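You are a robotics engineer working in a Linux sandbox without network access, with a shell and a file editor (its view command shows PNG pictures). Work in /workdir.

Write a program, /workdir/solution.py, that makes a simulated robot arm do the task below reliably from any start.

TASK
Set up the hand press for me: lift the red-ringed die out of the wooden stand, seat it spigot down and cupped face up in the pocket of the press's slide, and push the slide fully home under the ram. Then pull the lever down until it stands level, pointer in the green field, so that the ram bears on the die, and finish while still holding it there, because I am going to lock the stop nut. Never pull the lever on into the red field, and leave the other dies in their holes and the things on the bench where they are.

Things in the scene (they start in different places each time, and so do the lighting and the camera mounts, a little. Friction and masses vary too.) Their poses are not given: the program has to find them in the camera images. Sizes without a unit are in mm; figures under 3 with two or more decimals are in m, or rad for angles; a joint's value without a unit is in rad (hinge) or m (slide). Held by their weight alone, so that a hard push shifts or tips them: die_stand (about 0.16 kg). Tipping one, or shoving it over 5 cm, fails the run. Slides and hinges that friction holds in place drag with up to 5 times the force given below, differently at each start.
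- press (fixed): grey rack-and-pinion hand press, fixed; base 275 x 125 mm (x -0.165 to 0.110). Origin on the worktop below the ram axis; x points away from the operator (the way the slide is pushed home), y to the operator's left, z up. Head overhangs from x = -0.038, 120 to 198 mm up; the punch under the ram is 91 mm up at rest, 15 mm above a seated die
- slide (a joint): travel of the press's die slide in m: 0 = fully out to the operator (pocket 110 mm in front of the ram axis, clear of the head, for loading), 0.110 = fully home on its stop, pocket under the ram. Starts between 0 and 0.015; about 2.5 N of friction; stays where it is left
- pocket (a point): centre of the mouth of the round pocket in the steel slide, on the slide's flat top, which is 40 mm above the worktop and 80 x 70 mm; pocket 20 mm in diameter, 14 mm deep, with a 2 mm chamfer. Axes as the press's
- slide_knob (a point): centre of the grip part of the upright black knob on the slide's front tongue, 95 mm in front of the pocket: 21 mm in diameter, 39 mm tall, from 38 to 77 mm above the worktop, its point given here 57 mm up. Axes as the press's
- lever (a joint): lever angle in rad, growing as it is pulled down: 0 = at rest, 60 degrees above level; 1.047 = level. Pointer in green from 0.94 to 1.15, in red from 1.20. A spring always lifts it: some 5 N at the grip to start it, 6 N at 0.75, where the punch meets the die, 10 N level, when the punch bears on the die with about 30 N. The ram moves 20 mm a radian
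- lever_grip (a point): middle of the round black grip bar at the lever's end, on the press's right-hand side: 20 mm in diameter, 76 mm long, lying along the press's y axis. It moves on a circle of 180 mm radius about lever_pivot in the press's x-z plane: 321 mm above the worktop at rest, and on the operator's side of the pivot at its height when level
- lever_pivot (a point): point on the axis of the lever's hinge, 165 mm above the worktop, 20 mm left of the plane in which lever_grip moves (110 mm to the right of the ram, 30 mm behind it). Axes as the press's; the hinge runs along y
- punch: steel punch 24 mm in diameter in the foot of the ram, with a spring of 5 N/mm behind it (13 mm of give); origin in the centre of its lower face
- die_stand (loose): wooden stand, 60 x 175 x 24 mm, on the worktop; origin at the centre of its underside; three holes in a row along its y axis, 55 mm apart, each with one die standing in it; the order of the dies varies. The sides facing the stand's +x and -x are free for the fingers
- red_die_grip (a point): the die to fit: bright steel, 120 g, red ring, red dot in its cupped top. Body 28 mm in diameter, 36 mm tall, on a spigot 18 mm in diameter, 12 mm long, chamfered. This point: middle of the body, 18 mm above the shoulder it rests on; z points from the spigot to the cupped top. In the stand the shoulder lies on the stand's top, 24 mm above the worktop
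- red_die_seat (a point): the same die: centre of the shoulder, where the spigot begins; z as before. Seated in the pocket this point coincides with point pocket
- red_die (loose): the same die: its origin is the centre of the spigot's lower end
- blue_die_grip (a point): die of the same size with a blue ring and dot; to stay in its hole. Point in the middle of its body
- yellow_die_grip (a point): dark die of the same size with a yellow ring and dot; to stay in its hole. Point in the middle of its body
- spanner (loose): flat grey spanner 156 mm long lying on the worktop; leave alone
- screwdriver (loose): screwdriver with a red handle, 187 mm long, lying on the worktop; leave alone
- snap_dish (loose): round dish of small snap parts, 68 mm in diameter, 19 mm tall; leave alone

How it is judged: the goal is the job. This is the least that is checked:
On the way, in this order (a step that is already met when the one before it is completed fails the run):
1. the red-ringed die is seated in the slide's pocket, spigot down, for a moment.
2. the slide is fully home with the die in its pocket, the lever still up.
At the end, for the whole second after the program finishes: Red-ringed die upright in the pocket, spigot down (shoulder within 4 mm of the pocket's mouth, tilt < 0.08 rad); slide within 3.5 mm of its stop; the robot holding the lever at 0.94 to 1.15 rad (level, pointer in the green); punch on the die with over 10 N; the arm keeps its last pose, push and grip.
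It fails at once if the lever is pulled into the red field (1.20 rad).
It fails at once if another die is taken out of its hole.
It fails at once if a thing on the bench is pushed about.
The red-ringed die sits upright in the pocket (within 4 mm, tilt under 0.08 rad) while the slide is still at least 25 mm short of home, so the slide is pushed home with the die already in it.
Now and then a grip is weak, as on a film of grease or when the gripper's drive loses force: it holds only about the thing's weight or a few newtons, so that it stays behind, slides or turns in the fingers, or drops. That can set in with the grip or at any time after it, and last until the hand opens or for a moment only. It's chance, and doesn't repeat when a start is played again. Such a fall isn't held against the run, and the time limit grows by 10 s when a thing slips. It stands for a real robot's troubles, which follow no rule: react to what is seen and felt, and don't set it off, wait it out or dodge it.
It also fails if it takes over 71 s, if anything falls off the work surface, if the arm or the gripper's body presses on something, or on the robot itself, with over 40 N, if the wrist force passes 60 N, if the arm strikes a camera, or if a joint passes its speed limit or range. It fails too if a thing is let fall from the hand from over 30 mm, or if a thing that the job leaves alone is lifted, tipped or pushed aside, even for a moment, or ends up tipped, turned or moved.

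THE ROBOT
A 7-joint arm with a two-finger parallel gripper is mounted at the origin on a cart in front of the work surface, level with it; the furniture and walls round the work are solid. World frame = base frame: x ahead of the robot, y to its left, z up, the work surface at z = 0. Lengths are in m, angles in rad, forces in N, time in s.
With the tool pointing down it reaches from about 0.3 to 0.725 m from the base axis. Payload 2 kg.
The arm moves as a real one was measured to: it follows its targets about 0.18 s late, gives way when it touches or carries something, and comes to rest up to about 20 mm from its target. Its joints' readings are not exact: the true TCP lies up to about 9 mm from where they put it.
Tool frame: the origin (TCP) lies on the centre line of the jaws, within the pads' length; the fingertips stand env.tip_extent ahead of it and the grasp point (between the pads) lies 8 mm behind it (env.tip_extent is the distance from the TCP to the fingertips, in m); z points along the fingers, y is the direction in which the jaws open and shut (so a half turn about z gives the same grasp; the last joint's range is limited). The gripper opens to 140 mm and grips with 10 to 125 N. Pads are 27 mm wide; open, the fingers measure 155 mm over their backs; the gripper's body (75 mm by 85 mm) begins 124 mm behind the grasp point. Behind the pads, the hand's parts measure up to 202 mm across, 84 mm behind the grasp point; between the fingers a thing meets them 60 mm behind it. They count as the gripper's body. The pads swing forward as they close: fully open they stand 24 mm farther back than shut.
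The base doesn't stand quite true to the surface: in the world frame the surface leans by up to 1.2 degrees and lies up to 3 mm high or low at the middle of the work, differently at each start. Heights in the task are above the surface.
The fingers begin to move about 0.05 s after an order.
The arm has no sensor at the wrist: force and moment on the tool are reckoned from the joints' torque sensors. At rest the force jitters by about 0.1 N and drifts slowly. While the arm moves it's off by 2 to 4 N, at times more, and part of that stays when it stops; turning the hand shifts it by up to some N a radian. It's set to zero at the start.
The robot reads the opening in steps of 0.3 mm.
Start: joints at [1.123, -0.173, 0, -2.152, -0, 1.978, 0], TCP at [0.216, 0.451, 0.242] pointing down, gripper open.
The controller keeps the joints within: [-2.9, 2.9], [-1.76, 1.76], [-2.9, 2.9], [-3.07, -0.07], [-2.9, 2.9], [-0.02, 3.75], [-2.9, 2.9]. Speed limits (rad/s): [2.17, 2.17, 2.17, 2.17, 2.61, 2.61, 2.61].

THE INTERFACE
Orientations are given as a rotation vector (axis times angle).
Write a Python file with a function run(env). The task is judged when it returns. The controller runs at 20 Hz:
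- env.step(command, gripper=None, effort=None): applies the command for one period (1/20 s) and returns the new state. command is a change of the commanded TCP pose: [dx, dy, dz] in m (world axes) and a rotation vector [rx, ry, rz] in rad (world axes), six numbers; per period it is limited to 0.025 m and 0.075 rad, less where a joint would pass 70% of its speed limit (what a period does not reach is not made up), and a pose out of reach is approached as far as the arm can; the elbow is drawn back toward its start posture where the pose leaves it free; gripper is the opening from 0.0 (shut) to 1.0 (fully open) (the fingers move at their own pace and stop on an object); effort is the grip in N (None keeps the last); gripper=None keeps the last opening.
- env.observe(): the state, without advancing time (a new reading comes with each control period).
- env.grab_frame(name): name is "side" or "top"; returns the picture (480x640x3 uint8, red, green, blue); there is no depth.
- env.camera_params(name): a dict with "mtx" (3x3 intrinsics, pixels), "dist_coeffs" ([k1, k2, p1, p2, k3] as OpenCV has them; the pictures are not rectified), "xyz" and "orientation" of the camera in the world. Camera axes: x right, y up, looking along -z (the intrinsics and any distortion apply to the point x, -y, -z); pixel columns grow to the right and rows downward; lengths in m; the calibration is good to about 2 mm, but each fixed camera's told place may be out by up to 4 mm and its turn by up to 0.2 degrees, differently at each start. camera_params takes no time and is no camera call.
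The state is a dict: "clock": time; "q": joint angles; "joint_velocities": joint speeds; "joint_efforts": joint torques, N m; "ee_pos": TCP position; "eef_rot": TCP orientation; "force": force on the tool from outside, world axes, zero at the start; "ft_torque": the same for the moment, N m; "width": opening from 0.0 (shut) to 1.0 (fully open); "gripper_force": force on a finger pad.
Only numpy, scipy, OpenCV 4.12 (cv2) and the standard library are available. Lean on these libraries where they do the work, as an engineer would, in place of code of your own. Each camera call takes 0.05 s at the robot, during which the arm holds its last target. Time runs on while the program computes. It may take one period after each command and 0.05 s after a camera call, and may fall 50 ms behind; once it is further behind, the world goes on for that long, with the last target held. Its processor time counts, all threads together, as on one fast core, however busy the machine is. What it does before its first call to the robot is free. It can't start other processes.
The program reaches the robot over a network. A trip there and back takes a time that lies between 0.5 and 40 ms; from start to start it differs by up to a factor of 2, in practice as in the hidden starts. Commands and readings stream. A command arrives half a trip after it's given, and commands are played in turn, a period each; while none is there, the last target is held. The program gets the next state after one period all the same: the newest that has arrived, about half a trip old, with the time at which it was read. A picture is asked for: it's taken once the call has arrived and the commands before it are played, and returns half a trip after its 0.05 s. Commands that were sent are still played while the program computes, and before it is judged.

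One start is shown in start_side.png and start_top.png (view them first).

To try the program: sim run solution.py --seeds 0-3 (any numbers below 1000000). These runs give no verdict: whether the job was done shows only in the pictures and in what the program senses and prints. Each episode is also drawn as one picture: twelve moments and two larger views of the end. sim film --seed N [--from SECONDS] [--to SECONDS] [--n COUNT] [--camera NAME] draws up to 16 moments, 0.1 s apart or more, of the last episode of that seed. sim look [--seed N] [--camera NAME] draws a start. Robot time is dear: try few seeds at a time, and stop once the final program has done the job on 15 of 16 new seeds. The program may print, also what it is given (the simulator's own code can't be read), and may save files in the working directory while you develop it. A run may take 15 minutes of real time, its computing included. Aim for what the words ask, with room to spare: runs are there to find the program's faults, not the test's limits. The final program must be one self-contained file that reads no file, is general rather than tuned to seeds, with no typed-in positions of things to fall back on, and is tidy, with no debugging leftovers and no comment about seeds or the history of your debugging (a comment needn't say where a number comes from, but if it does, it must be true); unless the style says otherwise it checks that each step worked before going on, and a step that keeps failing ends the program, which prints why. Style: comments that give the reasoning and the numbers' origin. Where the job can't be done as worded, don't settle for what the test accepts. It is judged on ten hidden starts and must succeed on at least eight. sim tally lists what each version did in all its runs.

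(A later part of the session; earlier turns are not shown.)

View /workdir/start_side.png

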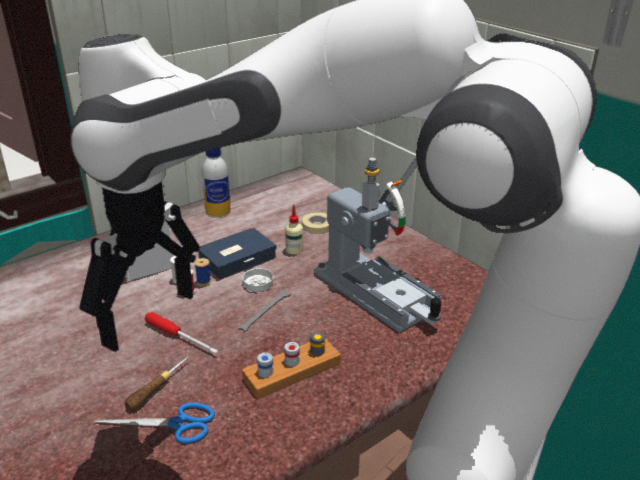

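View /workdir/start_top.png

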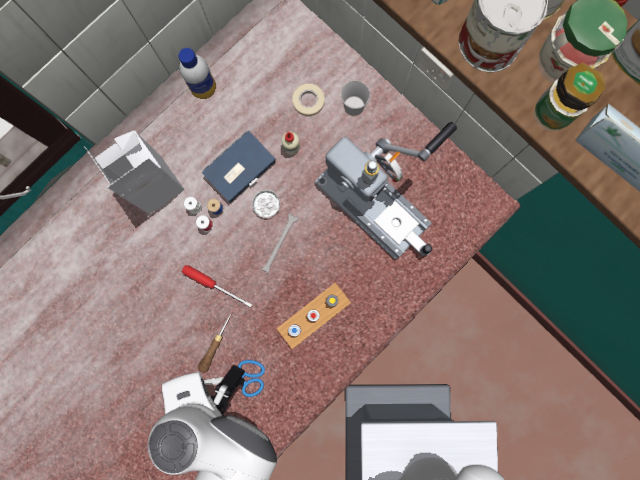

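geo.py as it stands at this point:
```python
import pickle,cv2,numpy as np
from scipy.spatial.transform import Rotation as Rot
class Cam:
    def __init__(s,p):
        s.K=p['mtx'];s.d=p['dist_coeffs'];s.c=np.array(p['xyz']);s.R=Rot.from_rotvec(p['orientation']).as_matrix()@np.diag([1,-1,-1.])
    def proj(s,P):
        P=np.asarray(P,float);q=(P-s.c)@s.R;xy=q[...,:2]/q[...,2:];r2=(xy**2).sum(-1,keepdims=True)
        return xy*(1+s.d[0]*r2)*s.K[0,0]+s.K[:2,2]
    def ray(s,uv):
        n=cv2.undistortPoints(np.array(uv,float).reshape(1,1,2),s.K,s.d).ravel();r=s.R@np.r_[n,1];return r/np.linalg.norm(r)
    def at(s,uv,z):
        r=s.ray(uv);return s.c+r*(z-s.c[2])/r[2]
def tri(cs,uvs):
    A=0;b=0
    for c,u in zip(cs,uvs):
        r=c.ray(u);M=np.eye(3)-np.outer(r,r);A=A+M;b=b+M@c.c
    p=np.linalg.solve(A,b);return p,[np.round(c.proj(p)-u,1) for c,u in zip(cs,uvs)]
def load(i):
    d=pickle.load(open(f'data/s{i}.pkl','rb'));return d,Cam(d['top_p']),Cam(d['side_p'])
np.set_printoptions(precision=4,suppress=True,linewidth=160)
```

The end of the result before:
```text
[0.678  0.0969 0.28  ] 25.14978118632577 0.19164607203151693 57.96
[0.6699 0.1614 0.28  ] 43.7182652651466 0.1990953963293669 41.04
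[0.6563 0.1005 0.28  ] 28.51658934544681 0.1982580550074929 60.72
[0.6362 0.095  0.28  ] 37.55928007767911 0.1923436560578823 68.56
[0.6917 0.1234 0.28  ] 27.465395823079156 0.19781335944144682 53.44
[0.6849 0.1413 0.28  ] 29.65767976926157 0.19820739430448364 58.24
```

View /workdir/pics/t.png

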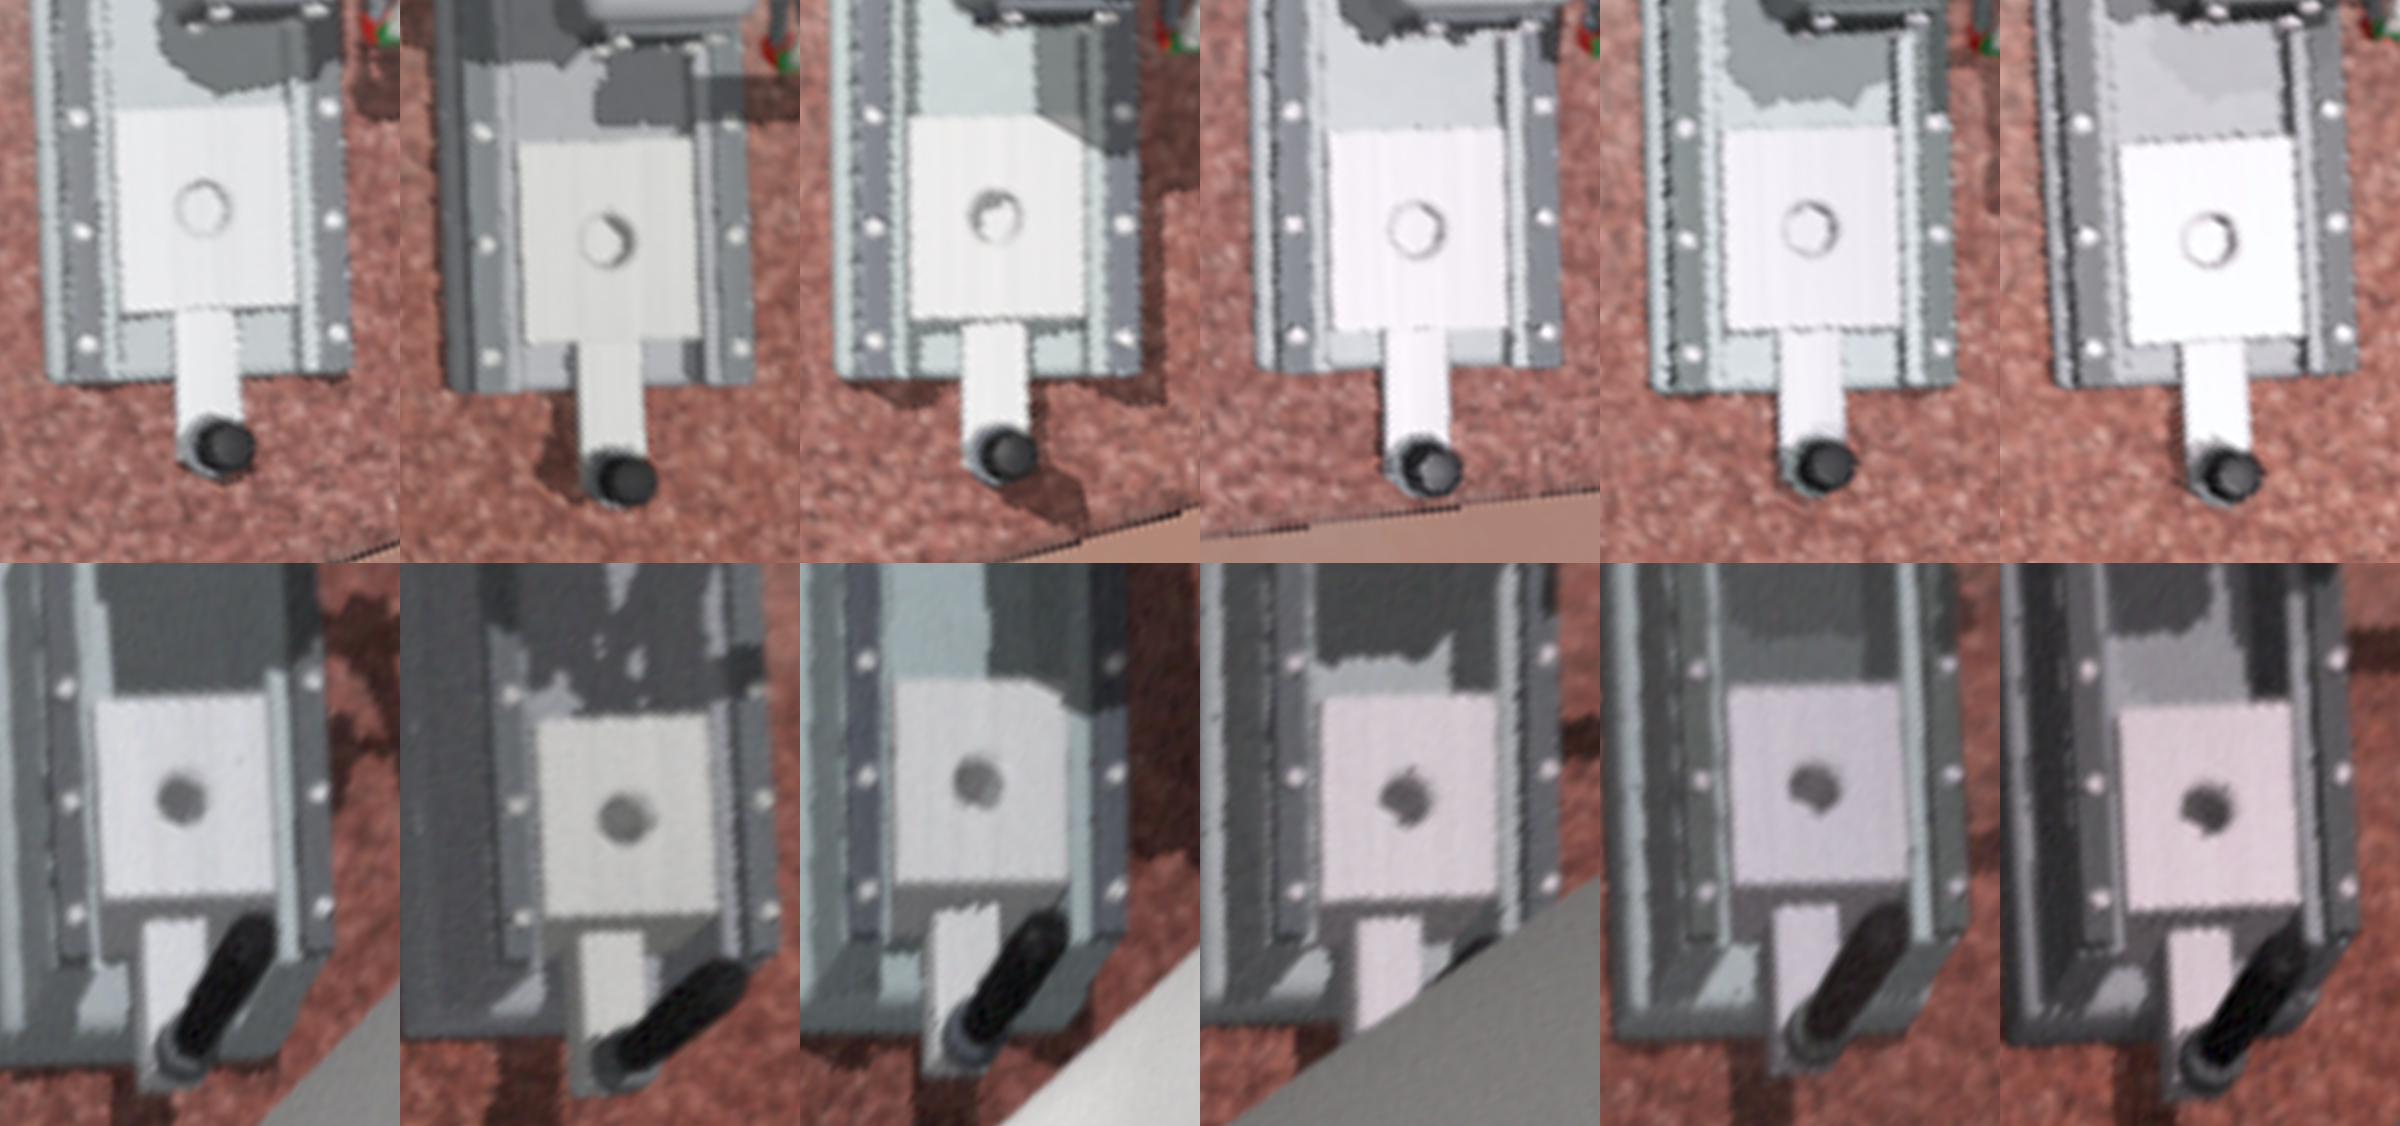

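```bash
cd /workdir; cat > kin.py <<'E'
from geo import *
DH=[(0,.333,0),(0,0,-np.pi/2),(0,.316,np.pi/2),(.0825,0,np.pi/2),(-.0825,.384,-np.pi/2),(0,0,np.pi/2),(.088,0,np.pi/2)]
def frames(q):
    T=np.eye(4);F=[]
    for (a,d,al),t in zip(DH,q):
        ca,sa,c,s=np.cos(al),np.sin(al),np.cos(t),np.sin(t)
        T=T@np.array([[c,-s,0,a],[s*ca,c*ca,-sa,-sa*d],[s*sa,c*sa,ca,ca*d],[0,0,0,1]]);F.append(T)
    return F
s=load(0)[0]['s'];Tt=np.eye(4);Tt[:3,:3]=Rot.from_rotvec(s['eef_rot']).as_matrix();Tt[:3,3]=s['ee_pos']
TOOL=np.linalg.inv(frames(s['q'])[-1])@Tt
Q0=np.array([1.123,-.173,0,-2.152,0,1.978,0])
def fk(q):return frames(q)[-1]@TOOL
def jac(q):
    F=frames(q);p=(F[-1]@TOOL)[:3,3]
    return np.array([np.r_[np.cross(f[:3,2],p-f[:3,3]),f[:3,2]] for f in F]).T
def ik(q,p,R):
    for _ in range(300):
        T=fk(q);e=np.r_[p-T[:3,3],Rot.from_matrix(R@T[:3,:3].T).as_rotvec()];e*=min(1,.05/(np.linalg.norm(e)+1e-9))
        J=jac(q);Ji=J.T@np.linalg.inv(J@J.T+1e-4*np.eye(6));q=q+Ji@e+.05*(np.eye(7)-Ji@J)@(Q0-q)
    return q
def ori(head,lean,side=0,flip=1):
    z=np.array([np.sin(lean),0,-np.cos(lean)]);y=np.array([0,-1.,0])*flip
    return Rot.from_euler('z',head).as_matrix()@np.c_[np.cross(y,z),y,z]
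if __name__=='__main__':
    print(TOOL,fk(Q0));r=np.radians
    for yaw in(20,45):
        print('yaw',yaw);Rp=Rot.from_euler('z',r(yaw)).as_matrix();o=np.array([.68,.11,0])
        for hd in(-60,120):
            q=ik(Q0,np.array([.43,.3,.06]),ori(r(hd),r(25),flip=1 if hd<0 else -1) if 0 else ori(r(hd),r(25)));print('pick',hd,q)
            q=ik(Q0,np.array([.43,.3,.06]),ori(r(hd),r(25),flip=-1));print('pick f',hd,q)
        for fl in(1,-1):
            q=ik(Q0,o+Rp@[-.11,0,.07],ori(r(yaw),r(25),flip=fl));print('place',fl,q)
            for a,L in((60,45),(30,55),(0,60),(0,45)):
                L=r(L);z=np.array([np.sin(L),0,-np.cos(L)]);y=np.array([np.cos(L),0,np.sin(L)])*fl
                R=Rp@np.c_[np.cross(y,z),y,z]@Rot.from_euler('y',r(15)*fl).as_matrix()
                q=ik(q,o+Rp@[.03-.18*np.cos(r(a)),-.13,.165+.18*np.sin(r(a))],R);print('  lever',a,q,Rp.T@R[:,2],frames(q)[4][:3,3],frames(q)[3][:3,3])
E
python3 kin.py
```

```text
[[ 1.      0.      0.     -0.    ]
 [ 0.      1.     -0.     -0.    ]
 [-0.      0.      1.      0.3399]
 [ 0.      0.      0.      1.    ]] [[ 0.433   0.9014 -0.0004  0.2164]
 [ 0.9014 -0.433  -0.0009  0.4505]
 [-0.001  -0.     -1.      0.2418]
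 [ 0.      0.      0.      1.    ]]
yaw 20
pick -60 [ 1.2476  0.2611 -0.4362 -2.1776 -0.397   2.2437  2.1405]
pick f -60 [ 0.9334  0.2405 -0.1134 -2.1701 -0.493   2.2122 -0.9352]
pick 120 [ 0.5407  0.1918 -0.1459 -2.2481  0.6223  2.2751 -2.1466]
pick f 120 [ 0.7494  0.2036 -0.3594 -2.2431  0.6703  2.2519  0.9634]
place 1 [ 0.4985  0.0873 -0.3183 -2.5193  0.7282  2.998  -0.8639]
  lever 60 [ 1.3882 -1.0984 -1.3695 -2.132  -0.7235  2.4274 -1.7959] [ 0.683   0.2588 -0.683 ] [ 0.4132 -0.1989  0.496 ] [ 0.0298 -0.284   0.4915]
  lever 30 [ 1.1195 -1.2788 -1.4959 -2.4641 -0.8782  2.6815 -1.9314] [ 0.7912  0.2588 -0.554 ] [ 0.3227 -0.22    0.3805] [-0.0572 -0.3066  0.4299]
  lever 0 [ 1.0701 -1.3974 -1.775  -2.5456 -1.0681  2.8424 -2.0649] [ 0.8365  0.2588 -0.483 ] [ 0.2875 -0.2219  0.2675] [-0.0799 -0.3144  0.371 ]
  lever 0 [ 1.1529 -1.1923 -1.6122 -2.4624 -0.9177  2.6464 -1.9029] [ 0.683   0.2588 -0.683 ] [ 0.3258 -0.2214  0.3436] [-0.0444 -0.303   0.4466]
place -1 [ 1.6836 -0.8263 -1.7023 -2.4292 -1.4216  2.5634 -2.4864]
  lever 60 [ 1.4948 -1.4633 -1.265  -2.0873 -1.1221  2.1585 -4.7281] [ 0.683   0.2588 -0.683 ] [ 0.4209 -0.2148  0.4911] [ 0.0548 -0.3166  0.3916]
  lever 30 [ 1.1594 -1.6055 -1.4593 -2.4205 -1.2232  2.4222 -4.8778] [ 0.7912  0.2588 -0.554 ] [ 0.3291 -0.2347  0.3744] [-0.0513 -0.3225  0.3312]
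  lever 0 [ 1.0314 -1.6355 -1.7528 -2.5128 -1.3184  2.6388 -5.0687] [ 0.8365  0.2588 -0.483 ] [ 0.2911 -0.2319  0.2618] [-0.0918 -0.3114  0.2977]
  lever 0 [ 1.1549 -1.5106 -1.5698 -2.4229 -1.2338  2.3929 -4.8704] [ 0.683   0.2588 -0.683 ] [ 0.3308 -0.2348  0.3383] [-0.052  -0.3219  0.3521]
yaw 45
pick -60 [ 1.2476  0.2611 -0.4362 -2.1776 -0.397   2.2437  2.1405]
pick f -60 [ 0.9334  0.2405 -0.1134 -2.1701 -0.493   2.2122 -0.9352]
pick 120 [ 0.5407  0.1918 -0.1459 -2.2481  0.6223  2.2751 -2.1466]
pick f 120 [ 0.7494  0.2036 -0.3594 -2.2431  0.6703  2.2519  0.9634]
place 1 [ 0.3241  0.1863 -0.3567 -2.307   0.8623  2.6406 -1.539 ]
  lever 60 [-0.2126  0.4024 -0.1844 -1.4542  0.9162  1.7743 -3.0814] [ 0.683   0.2588 -0.683 ] [ 0.5535 -0.2047  0.5654] [ 0.1907 -0.0566  0.592 ]
  lever 30 [-0.2318  0.3812 -0.3133 -1.7275  1.132   1.759  -3.4605] [ 0.7912  0.2588 -0.554 ] [ 0.4966 -0.2675  0.4783] [ 0.1795 -0.0685  0.5971]
  lever 0 [-0.3416  0.5062 -0.2494 -1.8014  1.233   1.7709 -3.7062] [ 0.8365  0.2588 -0.483 ] [ 0.4811 -0.2956  0.3796] [ 0.2034 -0.0939  0.5706]
  lever 0 [-0.2854  0.4412 -0.2158 -1.755   0.9834  1.8966 -3.4304] [ 0.683   0.2588 -0.683 ] [ 0.5079 -0.2551  0.4303] [ 0.1944 -0.0755  0.5843]
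place -1 [ 1.6344 -1.1494 -1.6904 -2.2618 -1.2439  2.3559 -3.2795]
  lever 60 [ 1.949  -1.5772 -1.1644 -1.4462 -1.0102  1.7177 -5.2819] [ 0.683   0.2588 -0.683 ] [ 0.5519 -0.2614  0.5093] [ 0.1872 -0.2659  0.3636]
  lever 30 [ 1.6689 -1.8473 -1.2243 -1.7359 -1.0409  1.8323 -5.4164] [ 0.7912  0.2588 -0.554 ] [ 0.4803 -0.3201  0.3969] [ 0.1077 -0.3025  0.2737]
  lever 0 [ 1.5209 -1.9991 -1.3804 -1.8156 -1.0683  1.9146 -5.5854] [ 0.8365  0.2588 -0.483 ] [ 0.4503 -0.3358  0.289 ] [ 0.0662 -0.2976  0.216 ]
  lever 0 [ 1.6267 -1.7701 -1.3698 -1.7466 -1.072   1.8291 -5.4246] [ 0.683   0.2588 -0.683 ] [ 0.4839 -0.3157  0.3606] [ 0.0982 -0.308   0.2866]
```

```bash
cd /workdir; cat > vis.py <<'E'
import cv2
import numpy as np
from scipy import ndimage
from scipy.spatial.transform import Rotation as Rot

UP = np.array([0.0, 0.0, 1.0])
DOT_Z = 0.058
NUT_Z = 0.279
SCREWS = np.array([[x, y, 0.045] for x in (-0.060, -0.105, -0.150) for y in (-0.050, 0.050)])

class Failure(Exception):
    pass

def yaw_matrix(a):
    return Rot.from_euler("z", a).as_matrix()

class Camera:
    def __init__(self, params):
        self.K = np.array(params["mtx"], float)
        self.dist = np.array(params["dist_coeffs"], float)
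        self.pos = np.array(params["xyz"], float)
        self.R = Rot.from_rotvec(params["orientation"]).as_matrix() @ np.diag([1.0, -1.0, -1.0])

    def project(self, points):
        local = (np.asarray(points, float) - self.pos) @ self.R
        uv, _ = cv2.projectPoints(local.reshape(-1, 1, 3), np.zeros(3), np.zeros(3), self.K, self.dist)
        return uv.reshape(local.shape[:-1] + (2,))

    def at_height(self, uv, z):
        xy = cv2.undistortPoints(np.array(uv, float).reshape(1, 1, 2), self.K, self.dist).ravel()
        ray = self.R @ np.append(xy, 1.0)
        return self.pos + ray * (z - self.pos[2]) / ray[2]

    def sample(self, image, points):
        uv = self.project(points)
        return ndimage.map_coordinates(image, [uv[..., 1], uv[..., 0]], order=1, mode="nearest")

def colour_maps(image):
    r, g, b = cv2.split(image.astype(np.float32))
    total = np.maximum(np.maximum(r, g), b) + 10
    return {"red": (r - np.maximum(g, b) - np.maximum(g - b, 0)) / total,
            "blue": (b - r) / total, "yellow": (np.minimum(r, g) - b) / total,
            "grey": 1 - (total - 10 - np.minimum(np.minimum(r, g), b)) / total,
            "value": total - 10}

def blobs(strength, level, least, most):
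    n, labels, stats, _ = cv2.connectedComponentsWithStats((strength > level).astype(np.uint8))
    found = []
    for i in range(1, n):
        x, y, w, h, area = stats[i]
        if least <= area <= most and max(w, h) <= 20:
            ys, xs = np.nonzero(labels[y:y + h, x:x + w] == i)
            wt = strength[y + ys, x + xs] - 0.8 * level
            found.append(np.array([x + np.average(xs, weights=wt), y + np.average(ys, weights=wt)]))
    return found

def ring(radius, n=16):
    a = np.arange(n) * 2 * np.pi / n
    return radius * np.stack([np.cos(a), np.sin(a), 0 * a], -1)

def find_dies(cam, maps):
    dots = {c: [cam.at_height(uv, DOT_Z) for uv in blobs(maps[c], lv, 8, 90)]
            for c, lv in (("red", 0.45), ("blue", 0.3), ("yellow", 0.5))}
    best = None
    for r in dots["red"]:
        for b in dots["blue"]:
            if np.linalg.norm(r - b) > 0.12: continue
            for y in dots["yellow"]:
                p = np.array([r, b, y]); mid = p.mean(0)
                row = np.linalg.svd(p - mid)[2][0]
                order = np.argsort((p - mid) @ row)
                err = np.abs(p[order] - mid - np.outer([-0.055, 0, 0.055], row)).max()
                if best is None or err < best[0]:
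                    best = (err, r, row, mid)
    return best

def find_press(cam, maps):
    value = maps["value"]
    grip = np.array([[-0.06, y, 0.321] for y in np.linspace(-0.10, -0.16, 5)])
    body = np.array([[x, y, 0.04] for x in np.linspace(-0.15, -0.06, 4) for y in (-0.045, 0, 0.045)] + [[x, 0, 0.198] for x in (0.04, 0.07)])
    bench = np.array([[x, y, 0.0] for x in (-0.15, -0.12) for y in (-0.09, 0.08)] + [[-0.19, -0.045, 0], [-0.19, 0.045, 0]])
    yaws = np.radians(np.arange(0, 360, 2.0))
    turns = Rot.from_euler("z", yaws).as_matrix()
    res = []
    for uv in blobs(cv2.dilate(maps["yellow"], np.ones((3, 3))), 0.42, 25, 260):
        o = cam.at_height(uv, NUT_Z) * [1, 1, 0]
        look = lambda m, pts: cam.sample(m, o + np.einsum("aij,pj->api", turns, pts))
        score = (look(value, grip) < 80).mean(1) + (look(maps["grey"], body) > 0.85).mean(1) + (look(maps["grey"], bench) < 0.85).mean(1)
        score = ndimage.uniform_filter1d(score, 3, mode="wrap")
        res.append((score.max(), o, yaws[score.argmax()]))
    res.sort(key=lambda r: -r[0])
    _, o, yaw = res[0]
    logv = np.log(value + 10)
    spots = cv2.morphologyEx(logv, cv2.MORPH_TOPHAT, cv2.getStructuringElement(cv2.MORPH_ELLIPSE, (5, 5)))
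    spots = cv2.GaussianBlur(logv,(0,0),0.7) - cv2.GaussianBlur(logv,(0,0),1.6)
    centre = SCREWS.mean(0) * [1, 1, 0]
    c = o + yaw_matrix(yaw) @ centre
    for reach, swing, n in ((0.012, 0.09, 13), (0.002, 0.015, 9), (0.0005, 0.004, 5)):
        g = np.linspace(-1, 1, n)
        shifts = np.stack(np.meshgrid(g * reach, g * reach, [0.0], indexing="ij"), -1).reshape(-1, 3)
        pts = np.einsum("aij,pj->api", Rot.from_euler("z", yaw + g * swing).as_matrix(), SCREWS - centre)
        resp = cam.sample(spots, c + shifts[:, None, None] + pts)
        score = np.sqrt(np.maximum(resp, 0)).mean(-1)
        i, j = np.unravel_index(score.argmax(), score.shape)
        c, yaw = c + shifts[i], yaw + g[j] * swing
    R = yaw_matrix(yaw); o2 = c - R @ centre
    s = np.arange(-0.004, 0.020, 0.00025)
    ys = np.arange(-0.003,0.0031,0.00025)
    mouths = o2 + np.stack(np.broadcast_arrays(s[:,None] - 0.11, ys[None], 0.04),-1) @ R.T
    rr = lambda r: cam.sample(logv, mouths[..., None, :] + ring(r, 24))
    sc = np.sqrt(np.maximum(rr(0.0145) - rr(0.0105), 0)).mean(-1)
    i, j = np.unravel_index(sc.argmax(), sc.shape)
    return dict(o=o2, yaw=yaw, slide=s[i], dy=ys[j], sc=sc.max(), resp=resp[0,0], coarse=[round(r[0],2) for r in res[:3]], shift=(o2-o)@R, dyaw=yaw-res[0][2], pocket=mouths[i,j])
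E
cat > v5.py <<'E'
from geo import *
import vis,time,glob
out=[]
for i in range(len(glob.glob('data/s*.pkl'))):
    d,_,_=load(i);T=vis.Camera(d['top_p']);t=time.time();m=vis.colour_maps(d['top'][0])
    print(vis.find_dies(T,m));p=vis.find_press(T,m);print(p,time.time()-t)
    R=vis.yaw_matrix(p['yaw']);gx,gy=np.meshgrid(np.arange(-.01,-.235,-.0004),np.arange(.08,-.08,-.0004),indexing='ij')
    uv=T.project(np.stack([gx,gy,gx*0+.04],-1)@R.T+p['o']).astype('f4');im=cv2.remap(d['top'][0],uv,None,cv2.INTER_CUBIC)[...,::-1].copy()
    px=lambda x,y:(int((.08-y)/.0004),int((-.01-x)/.0004))
    cv2.circle(im,px(p['slide']-.11,p['dy']),30,(0,0,255),1);cv2.rectangle(im,px(p['slide']-.07,.035),px(p['slide']-.15,-.035),(0,0,255),1)
    for s in vis.SCREWS:cv2.circle(im,px(*s[:2]),12,(0,0,255),1)
    out.append(im)
cv2.imwrite('pics/t.png',np.hstack(out))
E
python3 v5.py
```

View /workdir/pics/t.png

```text
(np.float64(0.00024371096867381592), array([0.4375, 0.3026, 0.058 ]), array([ 0.5568, -0.8307,  0.    ]), array([0.4377, 0.3025, 0.058 ]))
{'o': array([0.6999, 0.0241, 0.    ]), 'yaw': np.float64(5.999652381980154), 'slide': np.float64(-0.0007499999999999972), 'dy': np.float64(0.0012500000000000037), 'sc': np.float32(0.34631625), 'resp': array([0.0151, 0.1123, 0.0607, 0.0401, 0.0319, 0.0816], dtype=float32), 'coarse': [np.float64(1.86), np.float64(1.5), np.float64(1.5)], 'shift': array([ 0.0165, -0.0175,  0.    ]), 'dyaw': np.float64(-0.1089999999999991), 'pocket': array([0.5939, 0.0563, 0.04  ])} 0.38232421875
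(np.float64(0.0002395026860781968), array([0.4345, 0.2772, 0.058 ]), array([-0.5563,  0.831 , -0.    ]), array([0.4039, 0.3231, 0.058 ]))
{'o': array([ 0.7665, -0.2286,  0.    ]), 'yaw': np.float64(5.295114096142536), 'slide': np.float64(-0.004), 'dy': np.float64(-0.00275), 'sc': np.float32(0.18420644), 'resp': array([0.0027, 0.0002, 0.0225, 0.0534, 0.0355, 0.0594], dtype=float32), 'coarse': [np.float64(2.27), np.float64(1.75), np.float64(1.41)], 'shift': array([-0.0076, -0.0104,  0.    ]), 'dyaw': np.float64(-0.0804999999999998), 'pocket': array([ 0.7015, -0.135 ,  0.04  ])} 0.10567474365234375
(np.float64(0.00033158309049206164), array([0.4268, 0.2733, 0.058 ]), array([ 0.4554, -0.8903,  0.    ]), array([0.4269, 0.2736, 0.058 ]))
{'o': array([0.6768, 0.0278, 0.    ]), 'yaw': np.float64(6.031652381980154), 'slide': np.float64(-0.00024999999999999675), 'dy': np.float64(2.6020852139652106e-18), 'sc': np.float32(0.3879213), 'resp': array([0.0438, 0.0613, 0.0582, 0.0708, 0.0848, 0.0574], dtype=float32), 'coarse': [np.float64(1.86), np.float64(1.55), np.float64(1.47)], 'shift': array([ 0.0145, -0.0181,  0.    ]), 'dyaw': np.float64(-0.07699999999999907), 'pocket': array([0.57  , 0.0553, 0.04  ])} 0.09884023666381836
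(np.float64(0.00016842699955843532), array([0.37  , 0.3322, 0.058 ]), array([ 0.6281, -0.7782,  0.    ]), array([0.4046, 0.2894, 0.058 ]))
{'o': array([ 0.7768, -0.2263,  0.    ]), 'yaw': np.float64(5.392300926062761), 'slide': np.float64(0.005000000000000008), 'dy': np.float64(-0.001999999999999999), 'sc': np.float32(0.15048386), 'resp': array([0.0008, 0.071 , 0.0569, 0.0785, 0.0342, 0.0923], dtype=float32), 'coarse': [np.float64(1.7), np.float64(1.55), np.float64(1.5)], 'shift': array([-0.0013,  0.0069,  0.    ]), 'dyaw': np.float64(0.08649999999999913), 'pocket': array([ 0.7092, -0.1459,  0.04  ])} 0.10617876052856445
(np.float64(4.872156982820702e-05), array([0.3994, 0.3179, 0.058 ]), array([-0.672 ,  0.7406, -0.    ]), array([0.3994, 0.3179, 0.058 ]))
{'o': array([ 0.7654, -0.2331,  0.    ]), 'yaw': np.float64(5.303457511102648), 'slide': np.float64(-0.004), 'dy': np.float64(-0.003), 'sc': np.float32(0.18321252), 'resp': array([0.0021, 0.0011, 0.0272, 0.0804, 0.0379, 0.0537], dtype=float32), 'coarse': [np.float64(2.3), np.float64(2.06), np.float64(1.75)], 'shift': array([-0.0069, -0.0067,  0.    ]), 'dyaw': np.float64(-0.03725000000000023), 'pocket': array([ 0.6994, -0.1401,  0.04  ])} 0.14215946197509766
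(np.float64(0.00019605050728238593), array([0.3828, 0.3391, 0.058 ]), array([ 0.3601, -0.9329,  0.    ]), array([0.4024, 0.2879, 0.058 ]))
{'o': array([ 0.7668, -0.2261,  0.    ]), 'yaw': np.float64(5.233707511102649), 'slide': np.float64(0.01975000000000002), 'dy': np.float64(-0.0024999999999999996), 'sc': np.float32(0.15294768), 'resp': array([0.002 , 0.0043, 0.0264, 0.115 , 0.015 , 0.0319], dtype=float32), 'coarse': [np.float64(2.4), np.float64(1.86), np.float64(1.57)], 'shift': array([-0.0118, -0.0168,  0.    ]), 'dyaw': np.float64(-0.10699999999999932), 'pocket': array([ 0.7197, -0.149 ,  0.04  ])} 0.1346728801727295
```

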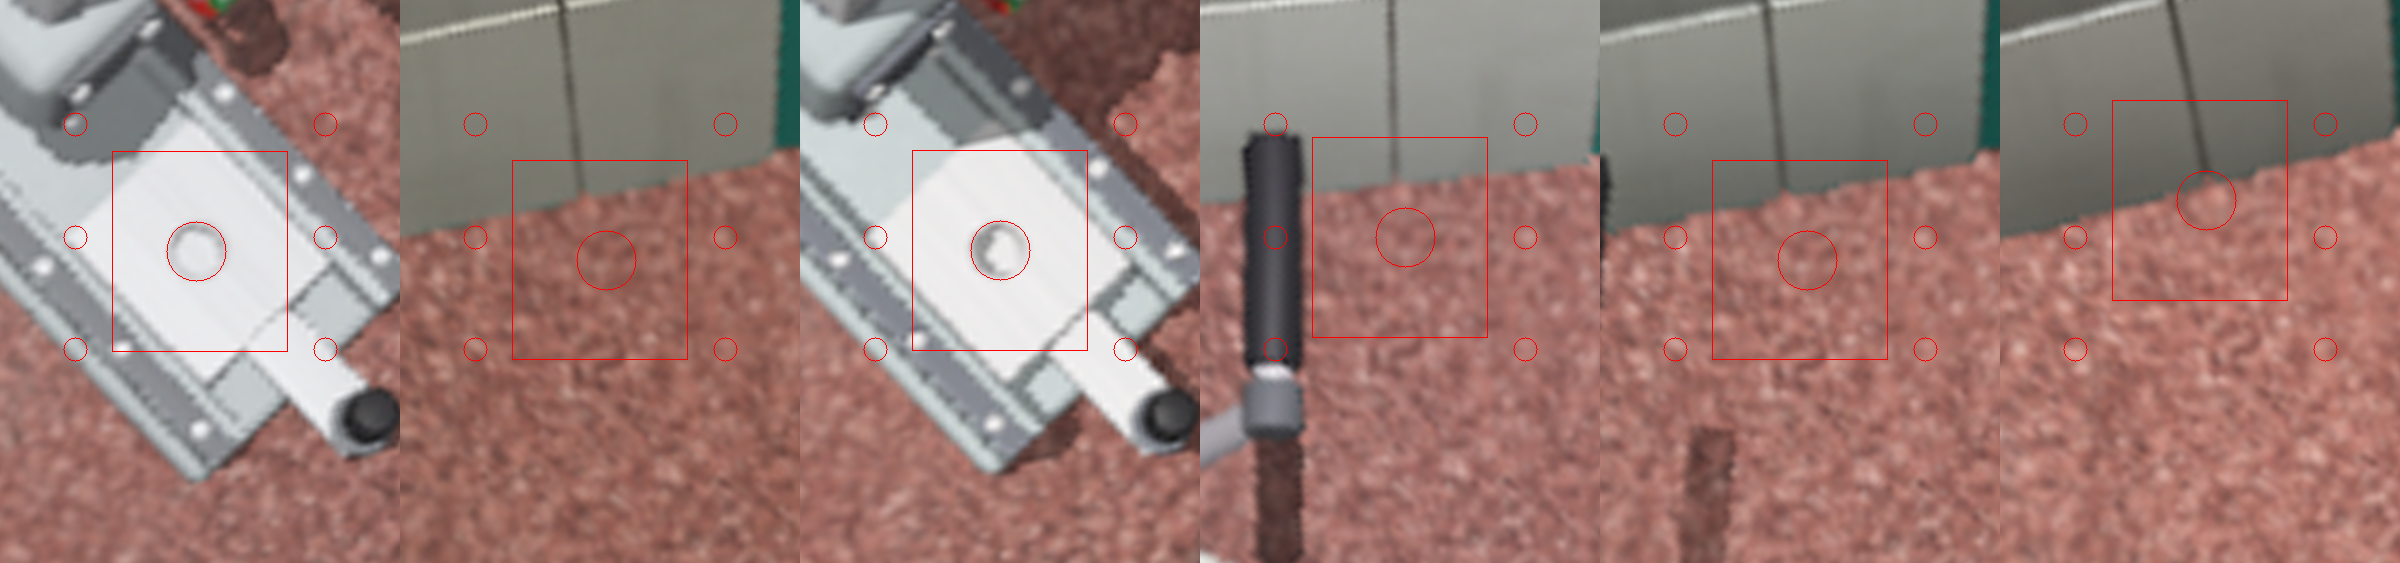

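```bash
cd /workdir; cat > v6.py <<'E'
from geo import *
import vis
N=[[0.678,0.0969],[0.6699,0.1614],[0.6563,0.1005],[0.6362,0.095],[0.6917,0.1234],[0.6849,0.1413]]
out=[]
for i in range(6):
    d,T,_=load(i);im=d['top'][0];m=vis.colour_maps(im);u,v=T.proj(np.r_[N[i],.28]).astype(int)
    c=im[v-40:v+40,u-20:u+110,::-1];y=m['yellow'][v-40:v+40,u-20:u+110]
    print(y[30:50,10:30].max(),im[v-10:v+10,u-10:u+10].reshape(-1,3)[y[30:50,10:30].argmax()])
    out.append(np.hstack([c,cv2.cvtColor((np.clip(y,0,1)*400).clip(0,255).astype('u1'),cv2.COLOR_GRAY2BGR),cv2.cvtColor(((m['value'][v-40:v+40,u-20:u+110]<80)*255).astype('u1'),cv2.COLOR_GRAY2BGR)]))
cv2.imwrite('pics/t.png',cv2.resize(np.vstack(out),None,fx=3,fy=3,interpolation=0))
E
python3 v6.py
```

View /workdir/pics/t.png

```text
0.3761468 [208 179  97]
0.36734694 [186 148  76]
0.37745097 [194 160  83]
0.36697248 [208 176  96]
0.41919193 [188 160  77]
0.41558442 [221 199 103]
```

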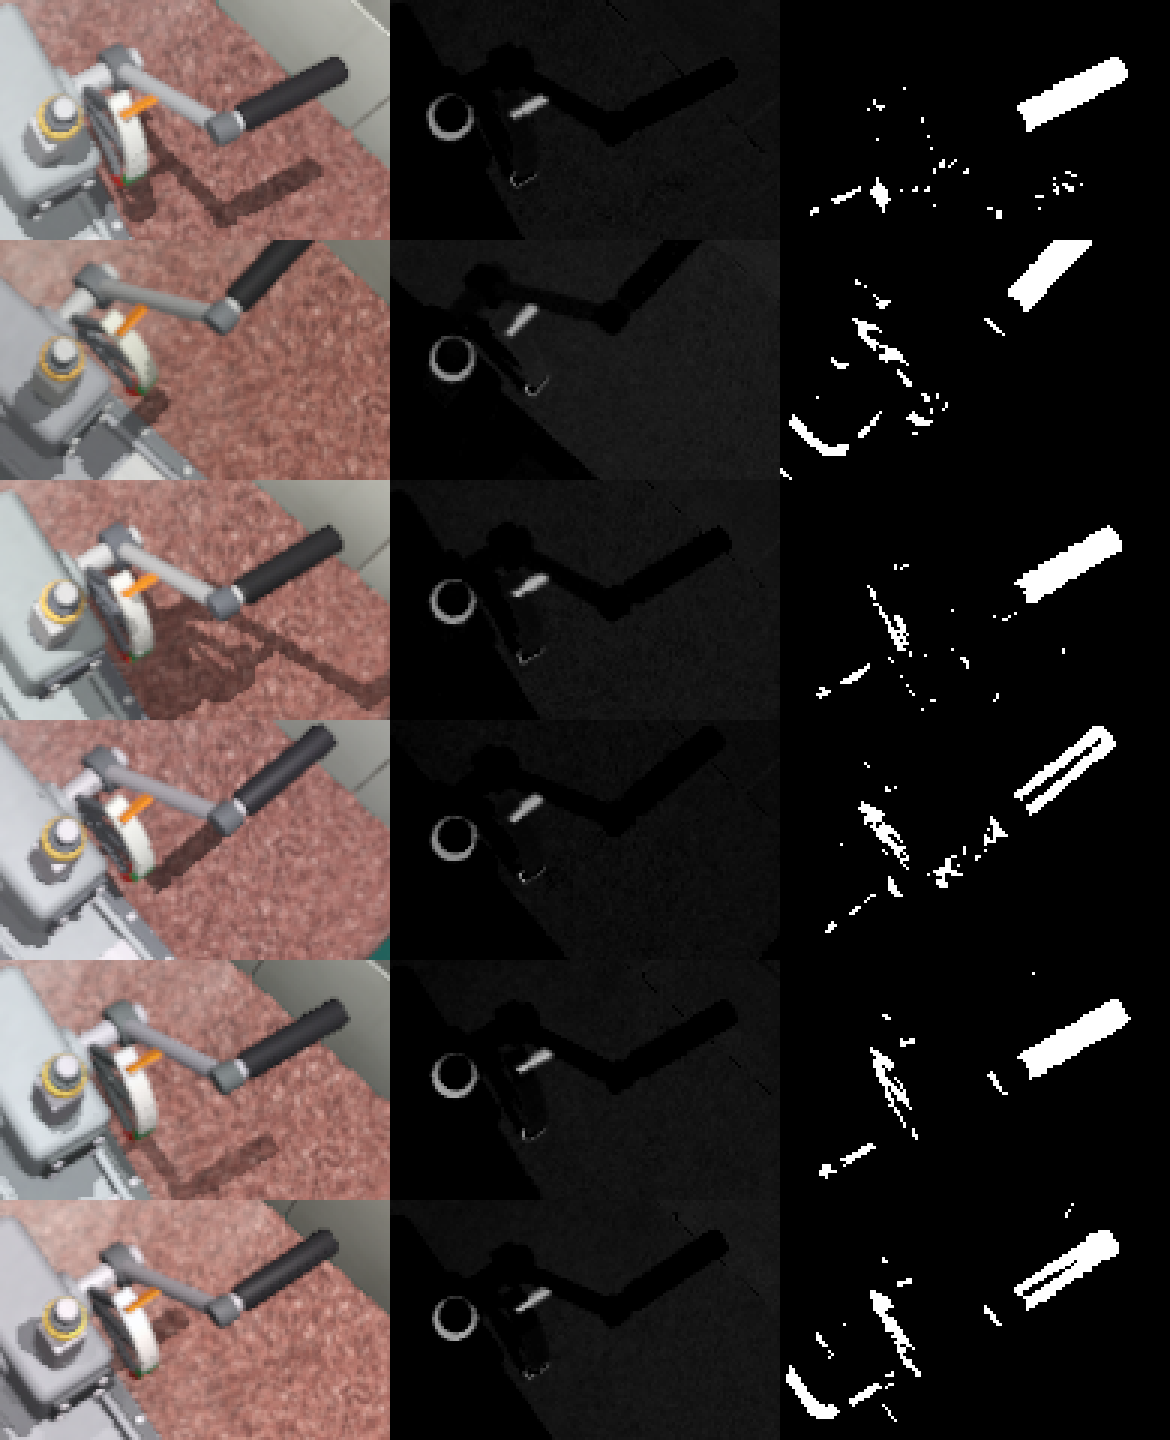

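```bash
cd /workdir; python3 - <<'E'
s=open('vis.py').read()
s=s.replace('''    for uv in blobs(cv2.dilate(maps["yellow"], np.ones((3, 3))), 0.42, 25, 260):
''','''    radius = cam.K[0, 0] * 0.013 / (cam.pos[2] - NUT_Z)
    r = np.hypot(*np.mgrid[-12:13, -12:13])
    band = np.abs(r - radius) < 1.0
    off = (np.abs(r - radius) > 2.0) & (r < radius + 4.5)
    yel = (maps["yellow"] > 0.2).astype(np.float32)
    match = cv2.filter2D(yel, -1, band / band.sum() - 2 * off / off.sum())
    for k in range(3):
        _, peak, _, uv = cv2.minMaxLoc(match)
        cv2.circle(match, uv, 10, -1.0, -1)
''').replace("value, grip) < 80","value, grip) < 100").replace("res.append((score.max()","res.append((score.max()+2*peak")
open('vis.py','w').write(s)
E
python3 v5.py
```

View /workdir/pics/t.png

```text
(np.float64(0.00024371096867381592), array([0.4375, 0.3026, 0.058 ]), array([ 0.5568, -0.8307,  0.    ]), array([0.4377, 0.3025, 0.058 ]))
{'o': array([0.6807, 0.1009, 0.    ]), 'yaw': np.float64(0.4820356055185257), 'slide': np.float64(0.012250000000000014), 'dy': np.float64(0.000500000000000003), 'sc': np.float32(0.34587416), 'resp': array([0.1864, 0.1569, 0.1801, 0.1739, 0.1581, 0.1952], dtype=float32), 'coarse': [np.float64(4.14), np.float64(2.43), np.float64(2.27)], 'shift': array([-0.0004,  0.0049,  0.    ]), 'dyaw': np.float64(0.028249999999999997), 'pocket': array([0.5938, 0.056 , 0.04  ])} 0.7099142074584961
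(np.float64(0.0002395026860781968), array([0.4345, 0.2772, 0.058 ]), array([-0.5563,  0.831 , -0.    ]), array([0.4039, 0.3231, 0.058 ]))
{'o': array([0.6687, 0.1606, 0.    ]), 'yaw': np.float64(0.7973514559173916), 'slide': np.float64(0.005000000000000008), 'dy': np.float64(0.0017500000000000042), 'sc': np.float32(0.39868197), 'resp': array([0.1816, 0.1679, 0.1369, 0.1761, 0.1154, 0.1689], dtype=float32), 'coarse': [np.float64(4.05), np.float64(2.65), np.float64(2.03)], 'shift': array([-0.0035,  0.0026,  0.    ]), 'dyaw': np.float64(-0.005499999999999949), 'pocket': array([0.5941, 0.0867, 0.04  ])} 0.17787933349609375
(np.float64(0.00033158309049206164), array([0.4268, 0.2733, 0.058 ]), array([ 0.4554, -0.8903,  0.    ]), array([0.4269, 0.2736, 0.058 ]))
{'o': array([0.6589, 0.1049, 0.    ]), 'yaw': np.float64(0.5111921905584123), 'slide': np.float64(0.00825000000000001), 'dy': np.float64(0.0002500000000000028), 'sc': np.float32(0.38800514), 'resp': array([0.1936, 0.1756, 0.1943, 0.1729, 0.2043, 0.1511], dtype=float32), 'coarse': [np.float64(4.07), np.float64(2.7), np.float64(2.15)], 'shift': array([0.003 , 0.0047, 0.    ]), 'dyaw': np.float64(0.022499999999999964), 'pocket': array([0.57  , 0.0553, 0.04  ])} 0.19781231880187988
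(np.float64(0.00016842699955843532), array([0.37  , 0.3322, 0.058 ]), array([ 0.6281, -0.7782,  0.    ]), array([0.4046, 0.2894, 0.058 ]))
{'o': array([0.6444, 0.0949, 0.    ]), 'yaw': np.float64(0.6707251157578453), 'slide': np.float64(0.0015000000000000048), 'dy': np.float64(0.000500000000000003), 'sc': np.float32(0.38085294), 'resp': array([0.1517, 0.1794, 0.1348, 0.1871, 0.1833, 0.1995], dtype=float32), 'coarse': [np.float64(4.19), np.float64(2.35), np.float64(2.29)], 'shift': array([ 0.0038, -0.0016,  0.    ]), 'dyaw': np.float64(0.007500000000000062), 'pocket': array([0.5591, 0.0278, 0.04  ])} 0.18636465072631836
(np.float64(4.872156982820702e-05), array([0.3994, 0.3179, 0.058 ]), array([-0.672 ,  0.7406, -0.    ]), array([0.3994, 0.3179, 0.058 ]))
{'o': array([0.6924, 0.122 , 0.    ]), 'yaw': np.float64(0.4996921905584123), 'slide': np.float64(0.00825000000000001), 'dy': np.float64(2.6020852139652106e-18), 'sc': np.float32(0.40381885), 'resp': array([0.1931, 0.1778, 0.1553, 0.1942, 0.1765, 0.1834], dtype=float32), 'coarse': [np.float64(4.12), np.float64(2.32), np.float64(2.23)], 'shift': array([-0.0032,  0.0015,  0.    ]), 'dyaw': np.float64(0.01100000000000001), 'pocket': array([0.6031, 0.0732, 0.04  ])} 0.1775658130645752
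(np.float64(0.00019605050728238593), array([0.3828, 0.3391, 0.058 ]), array([ 0.3601, -0.9329,  0.    ]), array([0.4024, 0.2879, 0.058 ]))
{'o': array([0.6863, 0.1447, 0.    ]), 'yaw': np.float64(0.5755053606381855), 'slide': np.float64(0.0010000000000000044), 'dy': np.float64(0.0007500000000000033), 'sc': np.float32(0.43112525), 'resp': array([0.1958, 0.2184, 0.1761, 0.2459, 0.1737, 0.2446], dtype=float32), 'coarse': [np.float64(4.12), np.float64(2.78), np.float64(2.31)], 'shift': array([0.0016, 0.0043, 0.    ]), 'dyaw': np.float64(0.017000000000000015), 'pocket': array([0.5944, 0.086 , 0.04  ])} 0.16472935676574707
```

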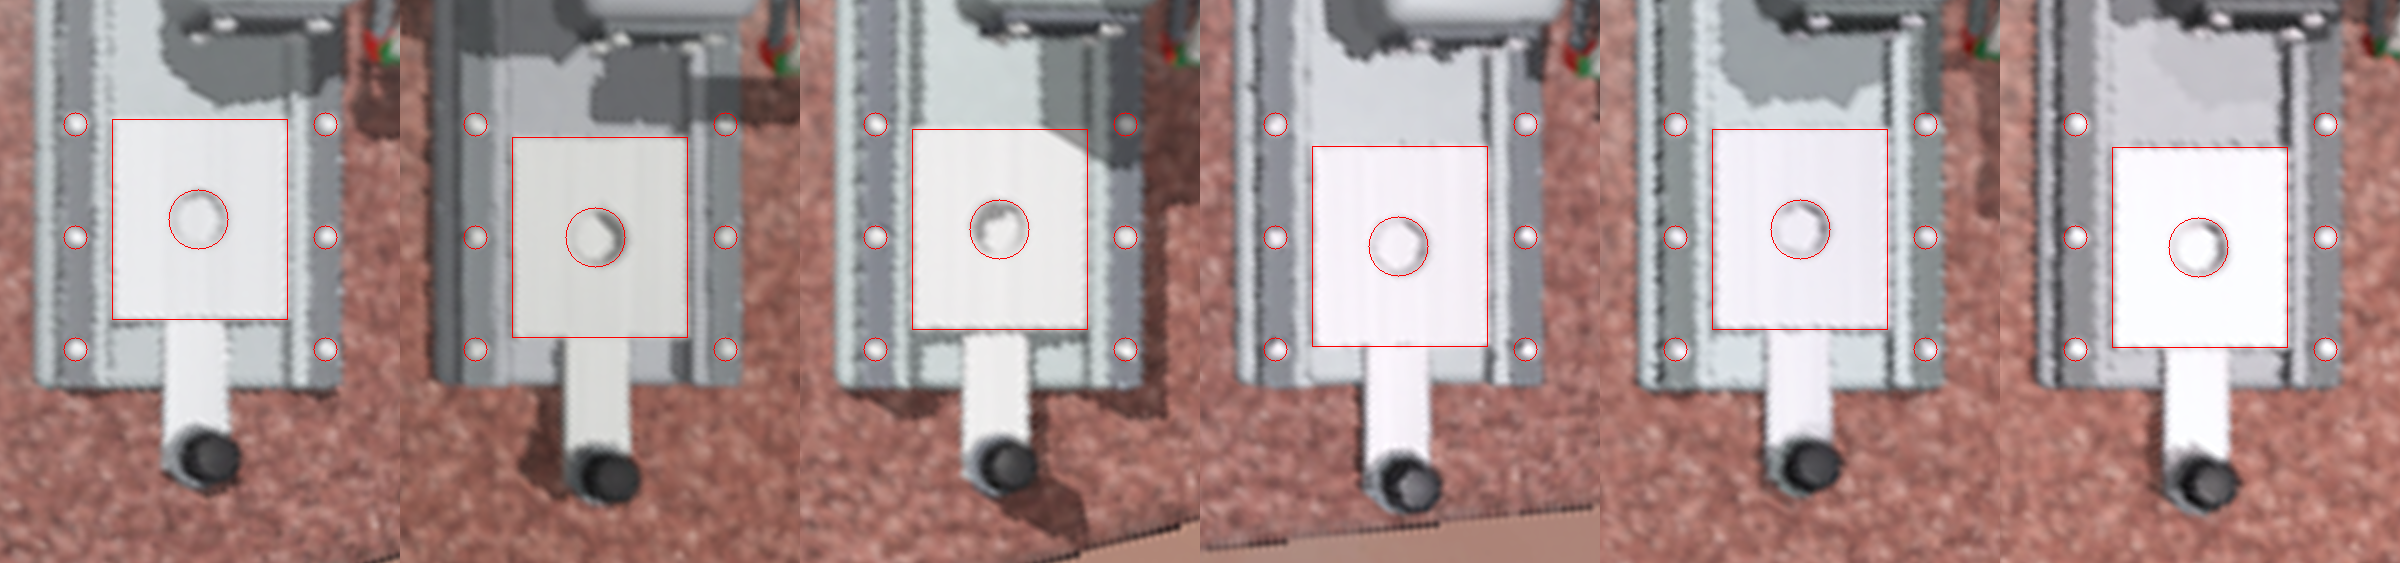

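```bash
cd /workdir; cat > exp_body.py <<'E'

import pickle
def hand(head, lean):
    z = np.array([np.sin(lean), 0, -np.cos(lean)]); y = np.array([0, -1.0, 0])
    return yaw_matrix(head) @ np.c_[np.cross(y, z), y, z]

def run(env):
    LOG=[];PICS=[]
    s=env.observe();p=s['ee_pos'].copy();R=Rot.from_rotvec(s['eef_rot'])
    T=Camera(env.camera_params('top'));m=colour_maps(env.grab_frame('top'))
    _,die,row,mid=find_dies(T,m);pr=find_press(T,m)
    def step(pn,Rn,g=None,e=None):
        nonlocal p,R,s
        s=env.step(np.r_[pn-p,(Rn*R.inv()).as_rotvec()],g,e);p=pn;R=Rn;LOG.append((p.copy(),R.as_rotvec(),s))
    def move(pn,Rn,t,g=None):
        p0,R0=p,R;w=(Rn*R0.inv()).as_rotvec();n=int(t*20)
        for i in range(1,n+1):
            u=.5-.5*np.cos(np.pi*i/n);step(p0+u*(pn-p0),Rot.from_rotvec(u*w)*R0,g)
    def wait(t,g=None,e=None):
        for i in range(int(t*20)):step(p,R,g,e)
    def fix(pn,Rn,t,k=.15):
        for i in range(int(t*20)):step(p+k*(pn-s['ee_pos']),Rot.from_rotvec(k*(Rn*Rot.from_rotvec(s['eef_rot']).inv()).as_rotvec())*R)
    def pic(n):
        PICS.append((n,s,env.grab_frame('top'),env.grab_frame('side')))
        print(n,round(s['clock'],2),'err',np.round((s['ee_pos']-p)*1e3,1),np.round((Rot.from_rotvec(s['eef_rot'])*R.inv()).as_rotvec(),3),'q',np.round(s['q'],2),'F',np.round(s['force'],1),s['width'])
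    if row[1]>0:row=-row
    lean=np.radians(22)
    Rp=Rot.from_matrix(hand(np.arctan2(row[1],row[0]),lean))
    g=die*[1,1,0]+[0,0,.047]
    move(g+[0,0,.05],Rp,3.,.45);wait(.8);pic('above');fix(g+[0,0,.05],Rp,1.5);pic('fixed')
    move(p-[0,0,.05],R,1);wait(.5);pic('down');fix(g,Rp,1.);pic('down2')
    wait(1.2,0.,40);pic('closed')
    move(p+[0,0,.07],R,1.2);wait(.6);pic('lifted')
    Rq=Rot.from_matrix(hand(pr['yaw'],lean));h=pr['pocket']+[0,0,.023+.035]
    move(h+[0,0,.02],Rq,3.);wait(.8);pic('over');fix(h,Rq,1.5);pic('over2')
    for d in([.001,0,0],[0,.001,0],[0,0,.001]):
        for sg in(1,-1):
            for i in range(10):step(p+sg*np.array(d),R);wait(.05)
            wait(.4)
    pic('end')
    pickle.dump(dict(log=LOG,pics=PICS,top_p=env.camera_params('top'),side_p=env.camera_params('side'),pr=pr,die=die),open('/workdir/data/exp.pkl','wb'))
E
cat vis.py exp_body.py > exp.py; time sim run exp.py --seeds 0; ls pics
```

```text
seed 0: ran (27.35 s, 0.12 s of it while the program computed)
  peaks (forces smoothed over 0.04 s; joint_speed as a share of its limit): {'wrist_N': 2.79, 'joint_speed': 0.72}
  printed:
    above 3.93 err [-7.2  2.2 -4.1] [0.01  0.014 0.016] q [ 0.85  0.14 -0.05 -2.2  -0.45  2.21  2.06] F [ 0.8 -8.8  1.6] 0.4505142857142857
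    fixed 5.58 err [-3.6  0.8 -4.1] [0.008 0.014 0.009] q [ 0.85  0.16 -0.05 -2.17 -0.46  2.19  2.08] F [  2.  -10.    1.2] 0.4505142857142857
    down 7.23 err [-4.2 -0.7 -1.1] [-0.012  0.022  0.004] q [ 0.86  0.25 -0.07 -2.17 -0.49  2.26  2.12] F [ 2.2 -8.4  2.3] 0.4505142857142857
    down2 8.39 err [ 0.7  2.9 -9. ] [-0.017  0.024  0.003] q [ 0.86  0.25 -0.08 -2.2  -0.49  2.31  2.13] F [ 2.  -9.5  2.6] 0.4505142857142857
    closed 9.74 err [ 0.3  3.4 -5.5] [-0.012  0.019  0.005] q [ 0.86  0.24 -0.08 -2.2  -0.49  2.31  2.13] F [ 2.6 -9.   0.5] 0.18562857142857142
    lifted 11.69 err [  2.9  -0.4 -10. ] [-0.005 -0.017 -0.009] q [ 0.87  0.11 -0.08 -2.2  -0.49  2.2   2.11] F [ 1.8 -9.3 -0.9] 0.18562857142857142
    over 15.64 err [-8.6  1.2 -5. ] [-0.007  0.001 -0.027] q [ 0.47  0.01 -0.39 -2.45  0.4   2.79 -0.73] F [ 2.7 -2.8 -0.2] 0.18562857142857142
    over2 17.29 err [ -3.6   3.2 -15.5] [-0.003  0.027 -0.008] q [ 0.28  0.08 -0.21 -2.4   0.51  2.79 -0.87] F [ 2.8 -2.4 -1.2] 0.18562857142857142
    end 25.84 err [-2.3  4.1 -5.4] [ 0.002  0.009 -0.004] q [ 0.08  0.06 -0.01 -2.41  0.49  2.8  -0.86] F [ 2.8 -1.7  1.8] 0.18562857142857142
seed 0 drawn, picture: /workdir/pics/film_7_0.png
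1 run
film_7_0.png
look_1.png
m_side.png
m_top.png
t.png
z_side.png
z_top.png

real	1m45.999s
user	0m0.053s
sys	0m0.012s
```

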